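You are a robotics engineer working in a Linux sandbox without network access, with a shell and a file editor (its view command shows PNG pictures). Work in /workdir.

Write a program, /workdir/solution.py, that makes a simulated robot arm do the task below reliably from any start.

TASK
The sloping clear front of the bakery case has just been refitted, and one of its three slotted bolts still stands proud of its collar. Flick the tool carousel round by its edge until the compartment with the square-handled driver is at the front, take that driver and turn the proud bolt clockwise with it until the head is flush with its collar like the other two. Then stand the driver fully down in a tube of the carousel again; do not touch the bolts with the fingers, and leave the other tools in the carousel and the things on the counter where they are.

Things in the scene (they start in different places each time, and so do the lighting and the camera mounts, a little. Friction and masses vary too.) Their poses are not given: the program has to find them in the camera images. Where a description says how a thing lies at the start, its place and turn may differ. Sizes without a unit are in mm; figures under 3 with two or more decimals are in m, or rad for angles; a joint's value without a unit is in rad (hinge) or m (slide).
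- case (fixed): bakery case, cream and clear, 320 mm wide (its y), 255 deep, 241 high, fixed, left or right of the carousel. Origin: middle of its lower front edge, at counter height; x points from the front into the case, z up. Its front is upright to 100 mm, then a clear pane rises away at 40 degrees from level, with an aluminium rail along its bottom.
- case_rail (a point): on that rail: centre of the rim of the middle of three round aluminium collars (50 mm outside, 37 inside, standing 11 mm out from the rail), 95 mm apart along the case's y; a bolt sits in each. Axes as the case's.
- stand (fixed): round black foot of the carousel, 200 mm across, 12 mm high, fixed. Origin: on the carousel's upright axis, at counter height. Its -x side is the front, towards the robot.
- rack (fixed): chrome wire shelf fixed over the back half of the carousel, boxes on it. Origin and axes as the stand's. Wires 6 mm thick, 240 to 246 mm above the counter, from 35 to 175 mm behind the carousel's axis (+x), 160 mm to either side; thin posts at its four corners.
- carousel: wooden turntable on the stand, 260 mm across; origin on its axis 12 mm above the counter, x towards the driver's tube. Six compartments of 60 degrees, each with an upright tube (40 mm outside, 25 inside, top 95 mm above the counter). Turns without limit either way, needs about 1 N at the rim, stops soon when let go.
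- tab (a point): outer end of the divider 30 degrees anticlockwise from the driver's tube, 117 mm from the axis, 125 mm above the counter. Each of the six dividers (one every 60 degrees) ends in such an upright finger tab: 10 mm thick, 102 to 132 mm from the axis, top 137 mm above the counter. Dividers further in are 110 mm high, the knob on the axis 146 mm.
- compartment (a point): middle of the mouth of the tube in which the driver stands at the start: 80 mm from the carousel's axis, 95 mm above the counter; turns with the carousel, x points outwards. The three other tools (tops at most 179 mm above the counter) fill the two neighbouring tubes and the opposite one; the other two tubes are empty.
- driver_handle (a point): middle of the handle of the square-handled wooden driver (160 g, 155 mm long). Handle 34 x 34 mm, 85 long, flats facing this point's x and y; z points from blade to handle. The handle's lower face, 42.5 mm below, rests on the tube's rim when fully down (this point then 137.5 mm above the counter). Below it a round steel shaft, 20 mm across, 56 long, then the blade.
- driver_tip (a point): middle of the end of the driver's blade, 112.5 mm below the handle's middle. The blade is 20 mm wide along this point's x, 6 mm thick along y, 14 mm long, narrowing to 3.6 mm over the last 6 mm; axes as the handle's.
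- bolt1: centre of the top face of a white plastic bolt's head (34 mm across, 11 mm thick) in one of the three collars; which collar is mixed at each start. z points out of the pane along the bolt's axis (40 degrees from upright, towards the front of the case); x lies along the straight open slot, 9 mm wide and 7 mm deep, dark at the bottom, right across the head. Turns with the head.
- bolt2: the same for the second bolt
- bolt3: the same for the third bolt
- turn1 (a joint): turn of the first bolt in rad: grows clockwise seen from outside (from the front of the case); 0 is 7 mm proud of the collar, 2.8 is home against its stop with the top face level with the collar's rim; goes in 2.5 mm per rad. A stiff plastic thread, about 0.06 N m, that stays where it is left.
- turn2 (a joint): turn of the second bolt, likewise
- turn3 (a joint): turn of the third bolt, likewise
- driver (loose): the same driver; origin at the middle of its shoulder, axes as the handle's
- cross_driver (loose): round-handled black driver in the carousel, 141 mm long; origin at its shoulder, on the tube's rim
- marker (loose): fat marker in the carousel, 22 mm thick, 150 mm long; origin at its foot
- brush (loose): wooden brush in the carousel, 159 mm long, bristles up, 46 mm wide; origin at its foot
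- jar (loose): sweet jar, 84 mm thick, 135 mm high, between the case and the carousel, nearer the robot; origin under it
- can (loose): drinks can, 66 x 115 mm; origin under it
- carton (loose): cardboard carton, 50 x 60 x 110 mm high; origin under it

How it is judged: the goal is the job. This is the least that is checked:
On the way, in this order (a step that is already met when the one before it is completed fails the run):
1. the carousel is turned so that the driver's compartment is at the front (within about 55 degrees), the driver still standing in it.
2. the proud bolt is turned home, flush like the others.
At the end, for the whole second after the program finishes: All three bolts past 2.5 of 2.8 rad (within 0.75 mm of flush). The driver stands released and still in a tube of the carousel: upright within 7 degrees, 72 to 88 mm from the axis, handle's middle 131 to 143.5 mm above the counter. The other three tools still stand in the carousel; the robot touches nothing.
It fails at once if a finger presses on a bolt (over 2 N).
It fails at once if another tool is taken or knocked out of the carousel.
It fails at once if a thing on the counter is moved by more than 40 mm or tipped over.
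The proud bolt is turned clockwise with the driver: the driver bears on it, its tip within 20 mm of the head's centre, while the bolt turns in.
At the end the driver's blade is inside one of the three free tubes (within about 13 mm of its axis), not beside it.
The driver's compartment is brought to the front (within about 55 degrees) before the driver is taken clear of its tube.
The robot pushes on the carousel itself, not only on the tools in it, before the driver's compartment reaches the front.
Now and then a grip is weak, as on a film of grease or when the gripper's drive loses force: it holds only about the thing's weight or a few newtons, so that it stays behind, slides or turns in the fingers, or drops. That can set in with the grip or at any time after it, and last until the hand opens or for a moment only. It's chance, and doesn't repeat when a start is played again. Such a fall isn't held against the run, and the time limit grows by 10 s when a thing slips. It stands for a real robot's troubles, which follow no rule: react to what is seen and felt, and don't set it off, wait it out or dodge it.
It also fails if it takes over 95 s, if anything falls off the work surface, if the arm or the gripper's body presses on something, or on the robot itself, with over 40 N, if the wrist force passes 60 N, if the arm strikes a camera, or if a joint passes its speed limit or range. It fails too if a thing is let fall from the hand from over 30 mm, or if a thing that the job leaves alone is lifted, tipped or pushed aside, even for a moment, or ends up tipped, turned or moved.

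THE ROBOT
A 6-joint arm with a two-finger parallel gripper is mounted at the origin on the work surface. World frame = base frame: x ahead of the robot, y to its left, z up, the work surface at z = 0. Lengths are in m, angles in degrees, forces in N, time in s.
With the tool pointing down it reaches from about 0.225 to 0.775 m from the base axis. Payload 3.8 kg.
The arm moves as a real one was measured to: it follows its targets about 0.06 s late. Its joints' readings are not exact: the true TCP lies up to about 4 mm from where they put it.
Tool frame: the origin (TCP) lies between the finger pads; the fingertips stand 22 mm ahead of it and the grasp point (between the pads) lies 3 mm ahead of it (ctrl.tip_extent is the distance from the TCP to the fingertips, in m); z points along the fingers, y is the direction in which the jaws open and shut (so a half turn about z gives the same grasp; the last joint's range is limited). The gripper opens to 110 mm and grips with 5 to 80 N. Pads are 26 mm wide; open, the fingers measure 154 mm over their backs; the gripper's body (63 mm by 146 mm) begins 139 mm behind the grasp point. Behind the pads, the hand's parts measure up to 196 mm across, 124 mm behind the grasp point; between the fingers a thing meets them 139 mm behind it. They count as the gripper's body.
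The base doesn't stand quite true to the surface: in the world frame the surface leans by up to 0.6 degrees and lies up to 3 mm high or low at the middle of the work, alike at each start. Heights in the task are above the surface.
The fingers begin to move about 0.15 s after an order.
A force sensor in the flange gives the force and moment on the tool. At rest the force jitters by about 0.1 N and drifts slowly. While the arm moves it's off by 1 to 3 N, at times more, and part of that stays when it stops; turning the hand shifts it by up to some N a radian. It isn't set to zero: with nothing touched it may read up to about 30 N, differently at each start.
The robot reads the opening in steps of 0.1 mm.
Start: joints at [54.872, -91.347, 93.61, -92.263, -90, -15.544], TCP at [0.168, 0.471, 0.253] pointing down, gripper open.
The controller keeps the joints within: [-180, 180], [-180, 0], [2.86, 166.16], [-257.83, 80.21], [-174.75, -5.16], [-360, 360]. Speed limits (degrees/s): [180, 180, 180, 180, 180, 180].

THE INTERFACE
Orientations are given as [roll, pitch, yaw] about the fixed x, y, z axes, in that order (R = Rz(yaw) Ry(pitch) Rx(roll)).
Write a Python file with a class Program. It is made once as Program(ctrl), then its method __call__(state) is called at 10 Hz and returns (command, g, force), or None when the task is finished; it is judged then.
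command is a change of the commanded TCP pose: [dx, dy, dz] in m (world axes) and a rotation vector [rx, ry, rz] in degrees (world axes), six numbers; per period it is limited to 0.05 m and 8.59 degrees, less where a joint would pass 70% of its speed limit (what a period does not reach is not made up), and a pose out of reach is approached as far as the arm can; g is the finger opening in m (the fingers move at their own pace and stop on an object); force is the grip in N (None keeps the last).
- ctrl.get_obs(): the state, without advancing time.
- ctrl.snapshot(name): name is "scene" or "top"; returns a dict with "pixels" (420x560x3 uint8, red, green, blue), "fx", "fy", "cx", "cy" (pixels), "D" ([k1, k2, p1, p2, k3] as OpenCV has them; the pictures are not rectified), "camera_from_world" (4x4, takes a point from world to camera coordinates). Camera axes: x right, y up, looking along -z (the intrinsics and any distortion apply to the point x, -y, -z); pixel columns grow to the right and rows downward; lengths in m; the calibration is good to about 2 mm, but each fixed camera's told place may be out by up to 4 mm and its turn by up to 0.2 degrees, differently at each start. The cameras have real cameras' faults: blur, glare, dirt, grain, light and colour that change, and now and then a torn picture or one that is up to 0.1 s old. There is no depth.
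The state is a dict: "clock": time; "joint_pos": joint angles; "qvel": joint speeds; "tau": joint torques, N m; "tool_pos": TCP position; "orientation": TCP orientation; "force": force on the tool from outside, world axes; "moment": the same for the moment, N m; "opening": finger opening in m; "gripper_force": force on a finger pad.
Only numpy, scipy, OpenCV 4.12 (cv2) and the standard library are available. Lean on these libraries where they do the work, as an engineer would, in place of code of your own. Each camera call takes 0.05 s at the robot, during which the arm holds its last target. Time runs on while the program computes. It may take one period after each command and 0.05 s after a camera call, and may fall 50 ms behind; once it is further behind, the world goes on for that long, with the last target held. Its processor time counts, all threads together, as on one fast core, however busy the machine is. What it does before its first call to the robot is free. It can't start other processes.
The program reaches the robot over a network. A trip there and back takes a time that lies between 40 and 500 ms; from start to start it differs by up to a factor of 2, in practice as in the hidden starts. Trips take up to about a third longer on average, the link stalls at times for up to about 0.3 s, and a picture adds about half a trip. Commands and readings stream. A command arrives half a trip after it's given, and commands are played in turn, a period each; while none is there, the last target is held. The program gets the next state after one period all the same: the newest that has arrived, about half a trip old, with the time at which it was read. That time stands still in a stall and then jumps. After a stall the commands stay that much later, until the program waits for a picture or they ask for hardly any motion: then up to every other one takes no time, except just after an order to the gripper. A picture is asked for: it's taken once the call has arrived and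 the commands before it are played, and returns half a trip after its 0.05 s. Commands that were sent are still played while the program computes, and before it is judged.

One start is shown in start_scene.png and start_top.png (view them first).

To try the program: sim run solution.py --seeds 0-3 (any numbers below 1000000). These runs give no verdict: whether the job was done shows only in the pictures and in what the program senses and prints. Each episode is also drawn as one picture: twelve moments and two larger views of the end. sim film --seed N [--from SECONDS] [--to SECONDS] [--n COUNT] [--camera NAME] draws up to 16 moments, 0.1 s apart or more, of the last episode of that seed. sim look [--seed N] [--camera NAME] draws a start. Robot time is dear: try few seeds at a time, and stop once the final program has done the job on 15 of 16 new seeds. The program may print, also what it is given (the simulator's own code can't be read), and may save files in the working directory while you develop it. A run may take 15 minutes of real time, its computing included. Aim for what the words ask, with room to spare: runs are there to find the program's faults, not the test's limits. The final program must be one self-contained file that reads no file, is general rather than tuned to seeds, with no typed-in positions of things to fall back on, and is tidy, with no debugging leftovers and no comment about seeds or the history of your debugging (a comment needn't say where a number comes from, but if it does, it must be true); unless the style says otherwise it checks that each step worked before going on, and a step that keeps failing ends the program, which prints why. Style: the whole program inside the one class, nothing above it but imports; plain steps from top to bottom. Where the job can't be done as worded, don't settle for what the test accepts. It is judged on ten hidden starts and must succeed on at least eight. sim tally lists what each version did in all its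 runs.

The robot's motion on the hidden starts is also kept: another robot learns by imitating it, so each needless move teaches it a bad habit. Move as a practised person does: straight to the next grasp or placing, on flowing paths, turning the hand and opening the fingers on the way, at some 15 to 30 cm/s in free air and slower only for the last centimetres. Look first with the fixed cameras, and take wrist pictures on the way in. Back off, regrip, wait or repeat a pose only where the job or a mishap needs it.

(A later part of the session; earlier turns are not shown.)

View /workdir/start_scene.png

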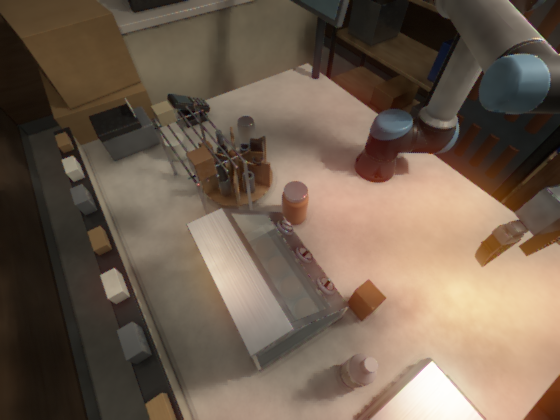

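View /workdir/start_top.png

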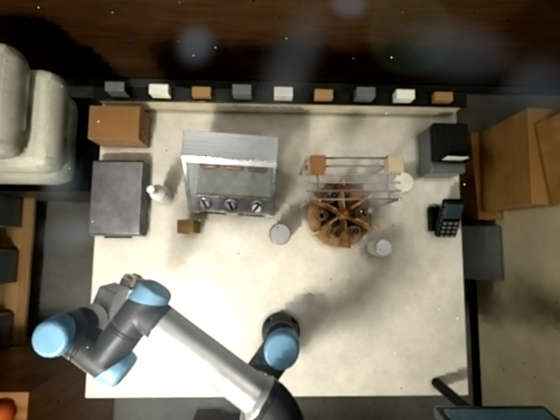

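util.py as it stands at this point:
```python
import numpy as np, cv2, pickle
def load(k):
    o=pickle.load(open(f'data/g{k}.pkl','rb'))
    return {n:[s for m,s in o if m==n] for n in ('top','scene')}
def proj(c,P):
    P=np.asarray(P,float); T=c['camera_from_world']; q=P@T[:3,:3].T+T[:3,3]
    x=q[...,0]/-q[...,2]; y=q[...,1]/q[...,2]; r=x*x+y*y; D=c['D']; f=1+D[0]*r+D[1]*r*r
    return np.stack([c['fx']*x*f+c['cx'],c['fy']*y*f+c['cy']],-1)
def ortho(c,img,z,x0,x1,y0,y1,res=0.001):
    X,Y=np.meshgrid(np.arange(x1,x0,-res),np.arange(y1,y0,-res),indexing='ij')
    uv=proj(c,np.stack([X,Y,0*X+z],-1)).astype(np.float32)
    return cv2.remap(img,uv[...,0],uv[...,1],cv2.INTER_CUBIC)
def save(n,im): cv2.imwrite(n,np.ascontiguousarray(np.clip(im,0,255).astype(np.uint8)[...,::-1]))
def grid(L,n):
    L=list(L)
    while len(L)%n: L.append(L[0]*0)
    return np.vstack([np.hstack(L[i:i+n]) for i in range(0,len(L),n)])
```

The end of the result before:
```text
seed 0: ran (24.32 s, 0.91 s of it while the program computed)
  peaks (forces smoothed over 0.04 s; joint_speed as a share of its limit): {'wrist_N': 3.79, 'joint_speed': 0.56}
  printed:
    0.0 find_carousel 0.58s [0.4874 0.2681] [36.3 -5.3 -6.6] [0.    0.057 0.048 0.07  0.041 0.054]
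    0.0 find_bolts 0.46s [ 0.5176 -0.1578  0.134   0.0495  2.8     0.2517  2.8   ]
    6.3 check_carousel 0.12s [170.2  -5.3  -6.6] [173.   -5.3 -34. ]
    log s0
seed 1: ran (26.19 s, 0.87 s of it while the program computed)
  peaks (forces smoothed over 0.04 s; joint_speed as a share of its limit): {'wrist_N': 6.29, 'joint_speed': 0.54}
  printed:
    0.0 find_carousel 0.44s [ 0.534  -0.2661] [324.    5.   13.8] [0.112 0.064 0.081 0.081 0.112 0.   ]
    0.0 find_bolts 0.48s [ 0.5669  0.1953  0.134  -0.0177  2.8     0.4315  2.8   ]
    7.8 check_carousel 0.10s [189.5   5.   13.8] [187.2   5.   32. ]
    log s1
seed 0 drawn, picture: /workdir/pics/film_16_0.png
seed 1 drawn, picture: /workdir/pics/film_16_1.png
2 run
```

View /workdir/pics/film_16_0.png

```bash
cd /workdir; cat > rows.py <<'E'
import sys,pickle,numpy as np
from scipy.spatial.transform import Rotation as Ro
np.set_printoptions(suppress=True,linewidth=200)
L=pickle.load(open(f'runs/{sys.argv[1]}.pkl','rb')); a,b=map(float,sys.argv[2:4]); z=None
for r in L['rows']:
    if a<=r['clock']<=b:
        R=Ro.from_euler('xyz',r['orientation'],degrees=True).as_matrix()
        if z is None: z=r['force'],r['moment']
        print(f"{r['clock']:.1f}",(r['tool_pos']*1e3).round(1),((r['pos']-r['tool_pos'])*1e3).round(1),'j6',r['joint_pos'][5].round(1),'F',(r['force']-z[0]).round(1),'M',(r['moment']-z[1]).round(2),round(r['opening']*1e3,1),round(r['gripper_force']),r['where'][-22:])
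E
python3 rows.py s1 10 27
cat > shots.py <<'E'
import sys
from util import *
from scipy.spatial.transform import Rotation as Ro
out=[]
for n in sys.argv[2:]:
    L=pickle.load(open(f'runs/{n}.pkl','rb'))
    for name,c,i in L['shots']:
        r=L['rows'][min(i,len(L['rows'])-1)]
        if sys.argv[1] not in r['where']: continue
        R=Ro.from_euler('xyz',r['orientation'],degrees=True).as_matrix()
        u,v=proj(c,r['tool_pos']+R[:,2]*.08); s=5;w=h=480
        M=np.array([[1/s,0,u-w/2/s],[0,1/s,v-h/2/s]])
        o=cv2.warpAffine(c['pixels'],M,(w,h),flags=cv2.INTER_CUBIC|cv2.WARP_INVERSE_MAP).astype(float)
        o=o/np.percentile(o,99)*255
        for z in (.047,.117):
            u2,v2=proj(c,r['tool_pos']+R[:,2]*z); cv2.circle(o,(int((u2-u)*s+w/2),int((v2-v)*s+h/2)),2,(255,0,0),-1)
        out.append(o)
save('t.png',grid(out[:16],4))
E
python3 shots.py drive s0 s1
```

View /workdir/t.png

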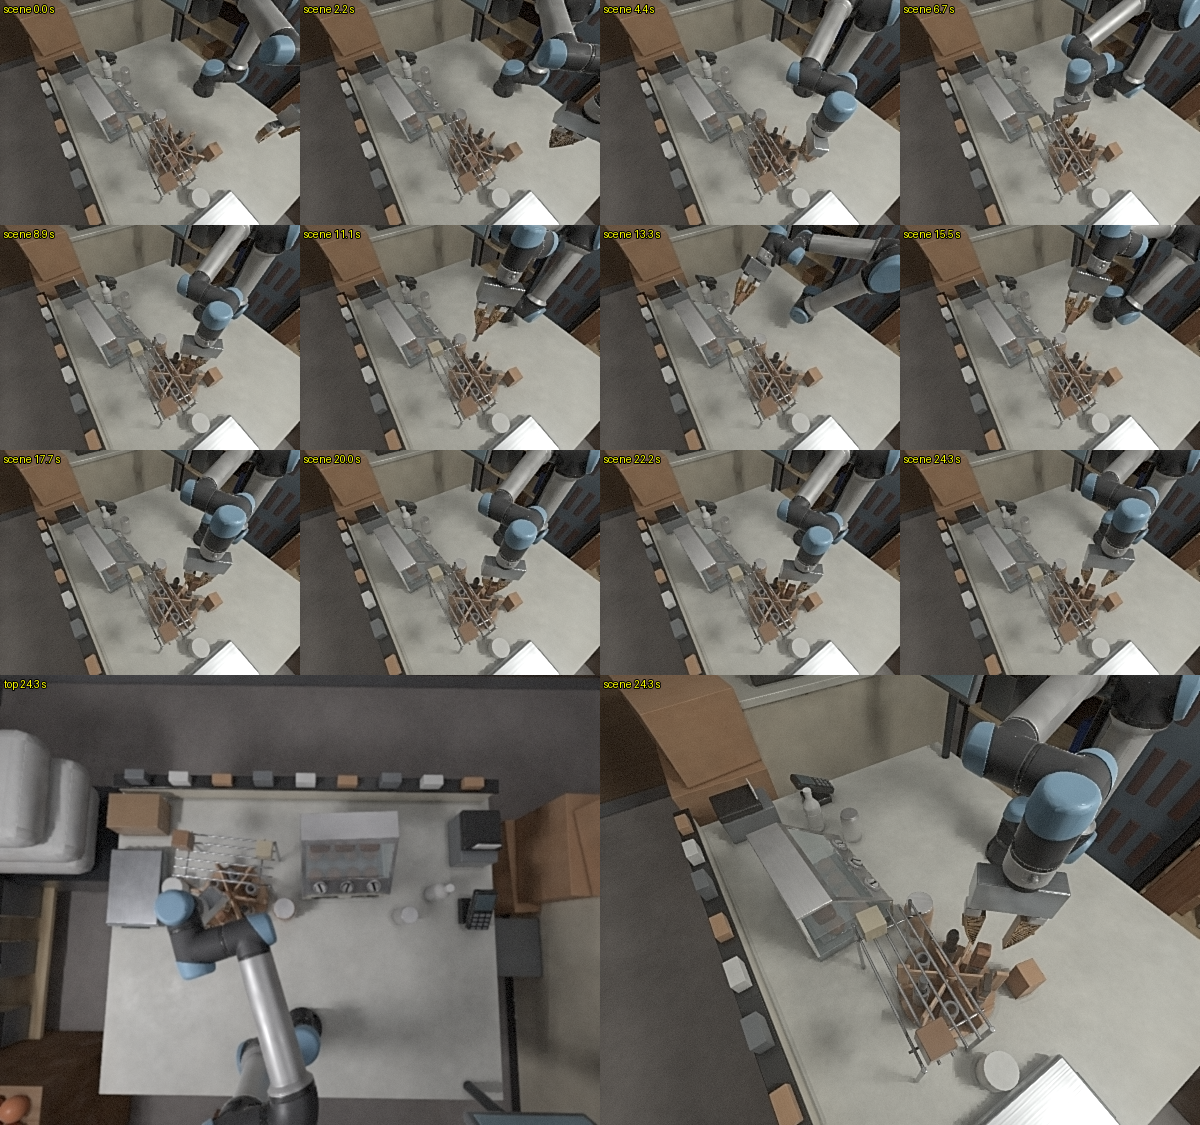

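```text
10.0 [ 454.6 -276.1  145.3] [ 0.1 -0.1 -3.3] j6 4.9 F [0. 0. 0.] M [0. 0. 0.] 64.1 0 take_driver/glide
10.1 [ 454.6 -276.1  142.6] [ 0.  -0.  -0.6] j6 4.9 F [-0.1  0.1  0.5] M [ 0.   -0.01 -0.01] 64.1 0 take_driver/hold
10.2 [ 454.6 -276.1  141.9] [ 0.  -0.   0.1] j6 4.9 F [-0.1  0.   0.9] M [ 0.01 -0.01 -0.02] 64.1 0 take_driver/hold
10.3 [ 454.6 -276.2  142. ] [-0.  0. -0.] j6 4.9 F [-0.   0.2  0.5] M [ 0.01  0.   -0.01] 64.1 0 take_driver/hold
10.4 [ 454.6 -276.2  142. ] [ 0.  0. -0.] j6 4.9 F [-1.8 -1.7  1.4] M [-0.8   0.63 -0.03] 44.1 2 take_driver/hold
10.5 [ 454.2 -276.3  142. ] [0.5 0.2 0. ] j6 4.9 F [-4.5 -0.   2.8] M [-0.08  1.74 -0.02] 32.6 59 take_driver/hold
10.6 [ 454.1 -276.4  142. ] [ 0.5  0.2 -0. ] j6 4.9 F [-4.6  0.2  2.9] M [-0.08  1.73 -0.03] 32.6 59 take_driver/hold
10.7 [ 454.1 -276.3  142. ] [0.5 0.2 0. ] j6 4.9 F [-4.6  0.1  3. ] M [-0.07  1.73 -0.03] 32.6 59 take_driver/hold
10.8 [ 454.2 -276.3  142. ] [ 0.5  0.1 -0. ] j6 4.9 F [-4.5 -0.2  2.6] M [-0.08  1.72 -0.03] 32.6 59 take_driver/hold
10.9 [ 454.2 -276.4  142. ] [0.5 0.2 1.1] j6 4.9 F [-4.8 -0.1  2.9] M [-0.06  1.73 -0.03] 32.6 59 drive_bolt/glide
11.0 [ 454.1 -276.3  142. ] [0.5 0.1 4.5] j6 4.9 F [-4.3  0.1  2.2] M [-0.13  1.65 -0.03] 32.6 59 drive_bolt/glide
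11.1 [ 454.1 -276.1  142.6] [ 0.6 -0.  11.3] j6 4.9 F [-3.3  0.1 -2.2] M [-0.16  1.21 -0.02] 32.6 59 drive_bolt/glide
11.2 [ 454.1 -276.1  145.4] [ 0.6 -0.1 20. ] j6 4.9 F [-3.3 -0.1 -2.8] M [-0.14  1.09 -0.  ] 32.6 59 drive_bolt/glide
11.3 [ 454.1 -276.1  151.8] [ 0.6 -0.1 27.7] j6 4.9 F [-3.   0.9 -3.1] M [-0.19  1.   -0.01] 32.6 59 drive_bolt/glide
11.4 [ 454.2 -276.1  162.4] [ 0.5 -0.  32.1] j6 4.9 F [-3.6 -1.  -3.8] M [-0.22  0.97 -0.02] 32.6 59 drive_bolt/glide
11.5 [ 454.2 -276.2  176. ] [-0.1 -0.  34.4] j6 4.9 F [-2.6 -1.5 -2.6] M [-0.26  0.93  0.01] 32.6 59 drive_bolt/glide
11.6 [ 454.3 -276.2  190.9] [-2.5  0.  38.2] j6 4.9 F [-3.2 -0.8 -2.4] M [-0.3   0.79  0.01] 32.6 59 drive_bolt/glide
11.7 [ 454.  -276.2  206.7] [-6.2  0.  44. ] j6 4.9 F [ 0.2 -0.7 -2.5] M [-0.09  0.02 -0.  ] 32.6 59 drive_bolt/glide
11.8 [ 452.3 -276.2  224.7] [-10.    0.3  49.6] j6 4.7 F [ 0.2  0.1 -0.7] M [ 0.02 -0.1  -0.  ] 32.6 59 drive_bolt/glide
11.9 [ 448.7 -276.1  245.7] [-10.5   6.5  46.8] j6 4.4 F [ 0.8 -0.3 -1. ] M [ 0.02 -0.07 -0.  ] 32.6 59 drive_bolt/glide
12.0 [ 443.7 -275.9  268.8] [-7.9 20.  33.7] j6 4.1 F [ 0.9 -1.4 -0.1] M [-0.24  0.03  0.  ] 32.6 59 drive_bolt/glide
12.1 [ 439.2 -271.1  288.3] [-3.8 36.8 16.5] j6 4.5 F [-0.3 -1.4 -0.7] M [-0.36  0.07 -0.01] 32.6 59 drive_bolt/glide
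12.2 [ 436.5 -259.   300.2] [-0.6 49.6  3.3] j6 6.1 F [-1.1 -0.7  0.7] M [-0.4   0.13 -0.01] 32.6 59 drive_bolt/glide
12.3 [ 435.6 -239.4  304.3] [ 0.6 54.9 -2.2] j6 9.1 F [ 0.7 -2.2 -0.8] M [-0.26  0.19 -0.03] 32.6 59 drive_bolt/glide
12.4 [ 435.8 -215.1  303.7] [ 0.9 55.6 -3. ] j6 13.1 F [-0.4 -1.3 -0.9] M [-0.15  0.29 -0.03] 32.6 59 drive_bolt/glide
12.5 [ 436.2 -190.1  302.4] [ 0.9 55.5 -2.9] j6 17.3 F [-1.2 -0.3 -0.6] M [-0.19  0.4  -0.05] 32.6 59 drive_bolt/glide
12.6 [ 436.6 -165.1  301.1] [ 0.9 55.5 -2.9] j6 21.7 F [-0.9  0.3 -0.2] M [-0.22  0.52 -0.06] 32.6 59 drive_bolt/glide
12.7 [ 437.1 -140.1  299.7] [ 0.9 55.5 -2.9] j6 26.4 F [-1.2 -0.7 -0.1] M [-0.26  0.65 -0.1 ] 32.6 59 drive_bolt/glide
12.8 [ 437.5 -115.2  298.4] [ 0.9 55.5 -2.9] j6 31.3 F [-0.2  0.6 -1.5] M [-0.29  0.77 -0.11] 32.6 59 drive_bolt/glide
12.9 [438.  -90.2 297.1] [ 0.9 55.5 -2.9] j6 36.6 F [ 0.8  1.3 -0.6] M [-0.29  0.9  -0.12] 32.6 59 drive_bolt/glide
13.0 [438.4 -65.3 295.7] [ 0.9 55.5 -2.9] j6 42.3 F [-1.6  1.1 -0.7] M [-0.29  1.04 -0.12] 32.6 59 drive_bolt/glide
13.1 [438.9 -40.3 294.4] [ 0.9 55.5 -2.9] j6 48.5 F [-0.3  2.8 -0.4] M [-0.28  1.16 -0.15] 32.6 59 drive_bolt/glide
13.2 [439.3 -15.4 293. ] [ 0.9 55.6 -2.8] j6 55.2 F [ 1.3  1.4 -1.9] M [-0.28  1.29 -0.16] 32.6 59 drive_bolt/glide
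13.3 [439.8   9.5 291.6] [ 0.9 55.6 -2.8] j6 62.4 F [ 0.2  1.9 -2.5] M [-0.25  1.4  -0.17] 32.6 59 drive_bolt/glide
13.4 [440.2  34.5 290.3] [ 0.9 55.6 -2.8] j6 70.2 F [-1.8  1.4 -2.6] M [-0.23  1.52 -0.19] 32.6 59 drive_bolt/glide
13.5 [440.6  59.4 288.8] [ 0.9 55.7 -2.7] j6 78.5 F [-1.6  2.1 -2.9] M [-0.19  1.63 -0.19] 32.6 59 drive_bolt/glide
13.6 [441.1  84.3 287.5] [ 0.9 55.7 -2.7] j6 87.2 F [-0.4  1.3 -2.9] M [-0.14  1.73 -0.21] 32.6 59 drive_bolt/glide
13.7 [441.5 109.2 286.1] [ 1.  55.4 -2.7] j6 96.1 F [-0.6  2.4 -2.6] M [-0.08  1.84 -0.21] 32.6 59 drive_bolt/glide
13.8 [441.9 134.2 284.8] [ 2.8 49.1 -4.7] j6 105.1 F [ 0.6  1.9 -4. ] M [ 0.01  1.94 -0.2 ] 32.6 59 drive_bolt/glide
13.9 [442.5 158.7 283.4] [ 6.8 35.4 -9. ] j6 113.8 F [-1.4  4.8 -2.2] M [ 0.34  2.1  -0.02] 32.6 59 drive_bolt/glide
14.0 [444.3 179.  280.7] [ 11.8  18.3 -14.5] j6 120.6 F [-1.3  4.9 -2.5] M [0.48 2.18 0.05] 32.6 59 drive_bolt/glide
14.1 [448.1 191.9 275.4] [ 15.6   5.3 -18.4] j6 124.7 F [-1.2  5.4 -2.3] M [0.51 2.2  0.04] 32.6 59 drive_bolt/glide
14.2 [454.3 196.9 267.7] [ 15.6   0.1 -18. ] j6 126.1 F [-1.2  4.  -1. ] M [ 0.32  2.16 -0.11] 32.6 59 drive_bolt/glide
14.3 [461.8 197.4 258.8] [ 11.9  -0.4 -13.7] j6 126.1 F [-0.3  2.8 -2.3] M [ 0.16  2.07 -0.23] 32.6 59 drive_bolt/glide
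14.4 [468.4 197.2 251. ] [ 6.7 -0.2 -7.5] j6 125.9 F [ 0.4  3.8 -3.5] M [ 0.16  2.06 -0.24] 32.6 59 drive_bolt/glide
14.5 [472.7 197.  245.8] [ 2.4 -0.  -2.3] j6 125.7 F [ 0.2  3.6 -3.4] M [ 0.17  2.06 -0.25] 32.6 59 drive_bolt/hold
14.6 [474.7 196.9 243.5] [0.4 0.1 0. ] j6 125.7 F [ 0.6  3.2 -3. ] M [ 0.15  2.09 -0.25] 32.6 59 drive_bolt/hold
14.7 [475.  196.9 243.2] [0.1 0.  0.3] j6 125.7 F [-0.3  3.7 -2.5] M [ 0.17  2.1  -0.25] 32.6 59 drive_bolt/hold
14.8 [475.  197.  243.2] [0.1 0.  0.3] j6 125.7 F [-0.2  3.4 -2.4] M [ 0.16  2.1  -0.25] 32.6 59 drive_bolt/hold
15.5 [475.  197.  243.3] [ 0.1 -0.   0.2] j6 125.7 F [-0.2  3.5 -2.5] M [ 0.17  2.12 -0.25] 32.6 59 drive_bolt/hold
15.6 [475.  197.  243.2] [0.1 0.  0.2] j6 125.7 F [ 0.1  3.4 -2.7] M [ 0.15  2.11 -0.23] 32.6 59 drive_bolt/hold
15.7 [475.  197.  243.3] [-1.8  0.1  2.4] j6 125.7 F [-0.1  3.2 -2.4] M [ 0.15  2.1  -0.24] 32.6 59 put_driver_back/glide
15.8 [474.9 197.  243.2] [-6.5  0.1  8.2] j6 125.7 F [ 0.3  3.7 -3.2] M [ 0.16  2.08 -0.25] 32.6 59 put_driver_back/glide
15.9 [473.5 197.  244.9] [-12.8   0.3  15.8] j6 125.7 F [ 0.9  3.6 -3.7] M [ 0.16  2.05 -0.26] 32.6 59 put_driver_back/glide
16.0 [469.3 197.  249.7] [-17.5  -2.   21.5] j6 125.9 F [ 0.6  3.3 -3.6] M [ 0.15  2.06 -0.27] 32.6 59 put_driver_back/glide
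16.1 [462.3 197.1 258.2] [-16.4 -12.   20.5] j6 126.1 F [-0.1  3.4 -4.3] M [ 0.26  2.13 -0.18] 32.6 59 put_driver_back/glide
16.2 [453.9 195.4 268.5] [-11.1 -27.8  14.5] j6 125.8 F [-1.9  6.4 -2.9] M [0.51 2.24 0.04] 32.6 59 put_driver_back/glide
16.3 [447.2 187.4 276.7] [ -5.2 -44.    7.9] j6 123.3 F [-0.9  7.  -2.3] M [0.52 2.24 0.08] 32.6 59 put_driver_back/glide
16.4 [443.4 171.7 281.7] [ -1.8 -53.2   4.3] j6 118.0 F [-1.1  5.5 -2.3] M [0.43 2.19 0.02] 32.6 59 put_driver_back/glide
16.5 [442.1 149.  283.9] [ -1.  -55.4   3.4] j6 110.2 F [-1.7  3.5 -4. ] M [ 0.09  2.02 -0.18] 32.6 59 put_driver_back/glide
16.6 [441.7 124.  285.3] [ -1.  -55.4   3.3] j6 101.4 F [-0.5  2.9 -2.2] M [-0.03  1.9  -0.21] 32.6 59 put_driver_back/glide
16.7 [441.3  98.9 286.7] [ -1.  -55.3   3.2] j6 92.4 F [-0.8  4.4 -3. ] M [-0.11  1.81 -0.21] 32.6 59 put_driver_back/glide
16.8 [440.9  73.9 288. ] [ -1.  -55.3   3.3] j6 83.6 F [-0.9  3.9 -3.9] M [-0.15  1.71 -0.2 ] 32.6 59 put_driver_back/glide
16.9 [440.4  49.  289.5] [ -1.  -55.3   3.2] j6 75.0 F [ 0.5  2.5 -1.6] M [-0.2   1.59 -0.18] 32.6 59 put_driver_back/glide
17.0 [440.   24.1 290.9] [ -1.1 -55.3   3.1] j6 66.9 F [-0.6  2.6 -1.6] M [-0.24  1.48 -0.18] 32.6 59 put_driver_back/glide
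17.1 [439.6  -0.9 292.2] [ -1.1 -55.4   3.1] j6 59.3 F [-1.   2.8 -2.4] M [-0.26  1.36 -0.16] 32.6 59 put_driver_back/glide
17.2 [439.1 -25.8 293.6] [ -1.  -55.3   3. ] j6 52.3 F [-0.7  2.5 -4.4] M [-0.29  1.24 -0.16] 32.6 59 put_driver_back/glide
17.3 [438.7 -50.8 294.9] [ -1.  -55.4   3. ] j6 45.9 F [-1.1  0.8 -4.2] M [-0.3   1.12 -0.13] 32.6 59 put_driver_back/glide
17.4 [438.2 -75.7 296.3] [ -1.  -55.4   3. ] j6 39.9 F [-1.8  1.  -3.5] M [-0.28  1.   -0.13] 32.6 59 put_driver_back/glide
17.5 [ 437.8 -100.6  297.6] [ -1.  -55.4   3. ] j6 34.4 F [-0.2  2.  -1.8] M [-0.28  0.87 -0.11] 32.6 59 put_driver_back/glide
17.6 [ 437.3 -125.6  299. ] [ -1.  -55.4   3. ] j6 29.2 F [-1.6  1.8 -1.6] M [-0.27  0.73 -0.1 ] 32.6 59 put_driver_back/glide
17.7 [ 436.9 -150.5  300.3] [ -1.  -55.4   3. ] j6 24.4 F [ 0.2  3.9 -1.8] M [-0.23  0.61 -0.09] 32.6 59 put_driver_back/glide
17.8 [ 436.4 -175.5  301.6] [ -1.  -55.4   3. ] j6 19.8 F [-0.2  1.8 -2. ] M [-0.21  0.48 -0.06] 32.6 59 put_driver_back/glide
17.9 [ 436.  -200.4  302.9] [ -0.5 -52.9   0.9] j6 15.5 F [ 0.1  1.9 -1.5] M [-0.18  0.35 -0.05] 32.6 59 put_driver_back/glide
18.0 [ 435.6 -225.4  304.2] [  1.5 -42.9  -7.5] j6 11.3 F [-0.   0.9 -1.4] M [-0.24  0.24 -0.04] 32.6 59 put_driver_back/glide
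18.1 [ 435.6 -248.4  303.8] [  4.6 -27.1 -20.6] j6 7.7 F [-0.3 -1.   0.8] M [-0.4   0.15 -0.05] 32.6 59 put_driver_back/glide
18.2 [ 436.9 -265.   298.2] [  7.8 -11.1 -33.8] j6 5.2 F [-0.9 -1.4  1.3] M [-0.38  0.08 -0.01] 32.6 59 put_driver_back/glide
18.3 [ 439.7 -273.9  286.1] [  9.4  -2.2 -40.5] j6 4.1 F [ 0.  -0.5  0.6] M [-0.29  0.05  0.  ] 32.6 59 put_driver_back/glide
18.4 [ 443.8 -276.2  268.5] [  8.6   0.1 -36.8] j6 4.1 F [-0.6  0.3 -0.4] M [-0.03  0.01  0.  ] 32.6 59 put_driver_back/glide
18.5 [ 448.1 -276.2  249.6] [  6.1   0.  -25.7] j6 4.4 F [-0.8  0.5 -0.6] M [ 0.   -0.08  0.  ] 32.6 59 put_driver_back/glide
18.6 [ 451.5 -276.1  234.6] [  3.1  -0.1 -12.6] j6 4.7 F [-0.3 -0.5 -2.4] M [-0.   -0.11  0.  ] 32.6 59 put_driver_back/glide
18.7 [ 453.6 -276.   225.4] [ 1.  -0.2 -3.4] j6 4.8 F [ 0.3 -0.8 -1.8] M [-0.   -0.11  0.  ] 32.6 59 put_driver_back/hold
18.8 [ 454.4 -276.   222.1] [ 0.2 -0.1 -0.1] j6 4.9 F [ 0.1  0.1 -1.2] M [ 0.01 -0.05  0.  ] 32.6 59 put_driver_back/hold
18.9 [ 454.6 -276.1  221.8] [ 0.1 -0.1  0.2] j6 4.9 F [-0.2  0.1 -0.8] M [ 0.   -0.01  0.01] 32.6 59 put_driver_back/hold
19.0 [ 454.6 -276.1  221.9] [ 0.1 -0.  -1.9] j6 4.9 F [-0.5 -0.1 -0.5] M [ 0.02 -0.   -0.  ] 32.6 59 put_driver_back
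19.1 [ 454.6 -276.1  221.8] [ 0.  -0.  -3.8] j6 4.9 F [-0.8 -0.3 -0.8] M [0.02 0.01 0.01] 32.6 59 put_driver_back
19.2 [ 454.6 -276.1  220.4] [ 0.  -0.  -4.4] j6 4.9 F [-0.1 -0.2 -0.7] M [ 0.01 -0.   -0.  ] 32.6 59 put_driver_back
19.3 [ 454.6 -276.1  218.3] [ 0.  -0.  -4.3] j6 4.9 F [-0.1 -0.2 -0.9] M [-0.   -0.    0.01] 32.6 59 put_driver_back
19.4 [ 454.6 -276.2  216.4] [ 0.1 -0.  -4.4] j6 4.9 F [ 0.3  0.1 -0.8] M [ 0.01 -0.   -0.  ] 32.6 59 put_driver_back
19.5 [ 454.6 -276.1  214.4] [ 0.  -0.  -4.4] j6 4.9 F [-0.3 -0.5 -1. ] M [0.01 0.   0.  ] 32.6 59 put_driver_back
19.6 [ 454.6 -276.1  212.3] [ 0.1 -0.  -4.3] j6 4.9 F [-0.6 -0.1 -0.7] M [ 0.01 -0.01 -0.  ] 32.6 59 put_driver_back
19.7 [ 454.5 -276.2  210.3] [ 0.1  0.1 -4.3] j6 4.9 F [-1.7 -0.5 -0.7] M [-0.32  0.38 -0.  ] 32.6 59 put_driver_back
19.8 [ 454.5 -276.3  208.4] [ 0.2  0.1 -4.4] j6 4.9 F [-1.1 -1.1 -0.4] M [-0.38  0.44 -0.  ] 32.6 59 put_driver_back
19.9 [ 454.4 -276.3  206.4] [ 0.2  0.1 -4.4] j6 4.9 F [-1.7 -0.9 -1. ] M [-0.37  0.54 -0.  ] 32.6 59 put_driver_back
20.0 [ 454.4 -276.3  204.4] [ 0.2  0.1 -4.4] j6 4.9 F [-2.  -0.5 -0.8] M [-0.36  0.65 -0.01] 32.6 59 put_driver_back
20.1 [ 454.4 -276.3  202.3] [ 0.3  0.1 -4.3] j6 4.9 F [-2.5 -0.3 -0.1] M [-0.34  0.71 -0.  ] 32.6 59 put_driver_back
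20.2 [ 454.4 -276.3  200.3] [ 0.3  0.1 -4.3] j6 4.9 F [-2.   0.   0.2] M [-0.33  0.74  0.01] 32.6 59 put_driver_back
20.3 [ 454.4 -276.3  198.3] [ 0.3  0.1 -4.3] j6 4.9 F [-2.1 -0.6 -0.4] M [-0.34  0.77 -0.  ] 32.6 59 put_driver_back
20.4 [ 454.4 -276.3  196.3] [ 0.3  0.1 -4.3] j6 4.9 F [-1.6  0.  -1. ] M [-0.3   0.82 -0.01] 32.6 59 put_driver_back
20.5 [ 454.3 -276.3  194.3] [ 0.3  0.1 -4.3] j6 4.9 F [-2.  -0.3 -0.1] M [-0.27  0.84  0.01] 32.6 59 put_driver_back
20.6 [ 454.3 -276.2  192.3] [ 0.3  0.1 -4.3] j6 4.9 F [-2.5 -1.4 -0.4] M [-0.25  0.87  0.01] 32.6 59 put_driver_back
20.7 [ 454.3 -276.3  190.3] [ 0.3  0.1 -4.3] j6 4.9 F [-2.6 -1.   0.3] M [-0.23  0.9  -0.01] 32.6 59 put_driver_back
20.8 [ 454.3 -276.2  188.3] [ 0.3  0.1 -4.3] j6 4.9 F [-2.7 -0.6  0.3] M [-0.22  0.9  -0.  ] 32.6 59 put_driver_back
20.9 [ 454.3 -276.3  186.3] [ 0.3  0.1 -4.3] j6 4.9 F [-2.6 -0.8 -0.2] M [-0.21  0.93 -0.01] 32.6 59 put_driver_back
21.0 [ 454.3 -276.2  184.3] [ 0.3  0.  -4.3] j6 4.9 F [-2.4 -0.3 -0.1] M [-0.2   0.96 -0.01] 32.6 59 put_driver_back
21.1 [ 454.3 -276.2  182.3] [ 0.3  0.1 -4.3] j6 4.9 F [-2.6 -0.2  0. ] M [-0.19  0.97 -0.  ] 32.6 59 put_driver_back
21.2 [ 454.3 -276.2  180.3] [ 0.4  0.1 -4.3] j6 4.9 F [-2.8 -0.6 -0.8] M [-0.18  0.98 -0.01] 32.6 59 put_driver_back
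21.3 [ 454.3 -276.2  178.3] [ 0.4  0.  -4.3] j6 4.9 F [-2.7 -0.2 -0.2] M [-0.16  1.01 -0.01] 32.6 59 put_driver_back
21.4 [ 454.3 -276.2  176.3] [ 0.4  0.  -4.3] j6 4.9 F [-2.7 -0.2  0.2] M [-0.16  1.01 -0.  ] 32.6 59 put_driver_back
21.5 [ 454.3 -276.2  174.3] [ 0.4  0.1 -4.3] j6 4.9 F [-3.1  0.   0. ] M [-0.14  1.06 -0.  ] 32.6 59 put_driver_back
21.6 [ 454.3 -276.2  172.3] [ 0.4  0.  -4.3] j6 4.9 F [-3.1 -0.5 -0.3] M [-0.13  1.07 -0.  ] 32.6 59 put_driver_back
21.7 [ 454.3 -276.2  170.2] [ 0.4  0.  -4.2] j6 4.9 F [-3.3 -0.7  0.8] M [-0.13  1.09  0.01] 32.6 59 put_driver_back
21.8 [ 454.2 -276.2  168.3] [ 0.4  0.1 -4.3] j6 4.9 F [-2.9  0.2  0.7] M [-0.11  1.1  -0.  ] 32.6 59 put_driver_back
21.9 [ 454.2 -276.2  166.3] [ 0.4  0.  -4.3] j6 4.9 F [-3.5 -0.4 -0.2] M [-0.1   1.14 -0.  ] 32.6 59 put_driver_back
22.0 [ 454.2 -276.2  164.3] [ 0.4  0.  -4.3] j6 4.9 F [-3.5 -0.1 -0. ] M [-0.11  1.16 -0.01] 32.6 59 put_driver_back
22.1 [ 454.2 -276.2  162.3] [ 0.4  0.  -4.3] j6 4.9 F [-3.2  0.1 -0.4] M [-0.1   1.19  0.  ] 32.6 59 put_driver_back
22.2 [ 454.2 -276.2  160.3] [ 0.4  0.  -4.3] j6 4.9 F [-2.8 -0.3  0.2] M [-0.1   1.2  -0.01] 32.6 59 put_driver_back
22.3 [ 454.2 -276.2  158.3] [ 0.4  0.1 -4.3] j6 4.9 F [-3.4  0.1 -0.2] M [-0.09  1.23 -0.02] 32.6 59 put_driver_back
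22.4 [ 454.2 -276.2  156.2] [ 0.5  0.  -4.2] j6 4.9 F [-3.3 -0.2 -0.1] M [-0.1   1.26 -0.01] 32.6 59 put_driver_back
22.5 [ 454.2 -276.2  154.3] [ 0.4  0.  -4.3] j6 4.9 F [-3.9 -0.4  0.7] M [-0.09  1.27  0.01] 32.6 59 put_driver_back
22.6 [ 454.2 -276.2  152.3] [ 0.5  0.1 -4.3] j6 4.9 F [-4.3 -0.1  0.6] M [-0.09  1.31 -0.  ] 32.6 59 put_driver_back
22.7 [ 454.2 -276.2  150.2] [ 0.5  0.1 -4.2] j6 4.9 F [-3.4 -0.3  0.4] M [-0.1   1.35 -0.02] 32.6 59 put_driver_back
22.8 [ 454.2 -276.2  148.2] [ 0.5  0.  -4.2] j6 4.9 F [-3.5 -0.1  0.5] M [-0.11  1.36 -0.01] 32.6 59 put_driver_back
22.9 [ 454.2 -276.2  146.2] [ 0.5  0.  -4.2] j6 4.9 F [-3.5  0.2  0.7] M [-0.12  1.37 -0.01] 32.6 59 put_driver_back
23.0 [ 454.1 -276.2  144.2] [ 0.5  0.1 -2.2] j6 4.9 F [-4.2  0.1  0.6] M [-0.12  1.41 -0.02] 32.6 59 put_driver_back/hold
23.1 [ 454.1 -276.2  142.3] [ 0.5  0.  -0.3] j6 4.9 F [-4.3  0.  -0.4] M [-0.15  1.34 -0.01] 32.6 59 put_driver_back/hold
23.2 [ 454.2 -276.3  142. ] [0.5 0.1 0. ] j6 4.9 F [-5.1  1.   4.1] M [0.27 1.83 0.  ] 32.6 59 put_driver_back/hold
23.3 [ 454.2 -276.2  142. ] [0.5 0.1 0. ] j6 4.9 F [-5.4  0.9  3.6] M [0.26 1.78 0.  ] 32.6 59 put_driver_back/hold
23.4 [ 454.2 -276.2  142. ] [ 0.5  0.1 -0. ] j6 4.9 F [-5.3  1.   3.8] M [0.24 1.79 0.  ] 32.6 59 put_driver_back/hold
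23.5 [ 454.1 -276.2  141.9] [0.5 0.1 0.1] j6 4.9 F [-5.3  0.9  3.9] M [0.25 1.79 0.01] 32.6 59 put_driver_back/hold
23.6 [ 454.1 -276.3  142. ] [0.5 0.1 0. ] j6 4.9 F [-5.1  0.8  4. ] M [0.25 1.78 0.  ] 32.6 59 put_driver_back/hold
23.7 [ 454.2 -276.2  142. ] [0.5 0.1 0. ] j6 4.9 F [-5.3  1.   3.6] M [0.24 1.78 0.01] 32.6 59 put_driver_back/hold
23.8 [ 454.6 -276.2  142.1] [ 0.   0.  -0.1] j6 4.9 F [0.3 0.1 0.7] M [ 0.02 -0.03 -0.02] 51.9 0 put_driver_back/hold
23.9 [ 454.6 -276.2  142. ] [ 0.  0. -0.] j6 4.9 F [-0.3  0.3  0.7] M [ 0.02  0.02 -0.01] 62.6 0 put_driver_back/hold
24.0 [ 454.6 -276.2  142. ] [0.  0.  3.9] j6 4.9 F [-0.1  0.5  0.6] M [ 0.02 -0.    0.01] 63.8 0 put_driver_back/glide
24.1 [ 454.6 -276.1  142.1] [ 0.  -0.  13.8] j6 4.9 F [-0.1  0.   0.2] M [ 0.01 -0.   -0.01] 63.9 0 put_driver_back/glide
24.2 [ 454.6 -276.1  144.9] [ 0.1 -0.1 27.1] j6 4.9 F [-0.5  0.5 -0.9] M [-0.03 -0.03 -0.01] 64.1 0 put_driver_back/glide
24.3 [ 454.5 -276.1  153.5] [ 0.1 -0.1 38.5] j6 4.9 F [ 0.4 -0.8 -1.3] M [-0.01 -0.04 -0.01] 64.1 0 put_driver_back/glide
24.4 [ 454.6 -276.1  168.2] [ 0.1 -0.1 42.6] j6 4.9 F [ 0.4 -0.6 -1.4] M [ 0.01 -0.01 -0.02] 64.1 0 put_driver_back/glide
24.5 [ 454.7 -276.2  187.4] [-0.   0.  36.6] j6 4.9 F [ 0.8  0.4 -1.4] M [ 0.01  0.01 -0.  ] 64.1 0 put_driver_back/glide
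24.6 [ 454.8 -276.3  206.6] [-0.1  0.1 24.3] j6 4.9 F [-1.2  0.8 -0.6] M [ 0.02  0.03 -0.01] 64.1 0 put_driver_back/glide
24.7 [ 454.8 -276.3  221.1] [-0.1  0.2 10.9] j6 4.9 F [0.4 1.  1. ] M [ 0.01  0.02 -0.01] 64.1 0 put_driver_back/glide
24.8 [ 454.7 -276.3  229.4] [-0.1  0.1  2.6] j6 4.9 F [-0.4  0.7  0.5] M [0.01 0.01 0.  ] 64.1 0
```

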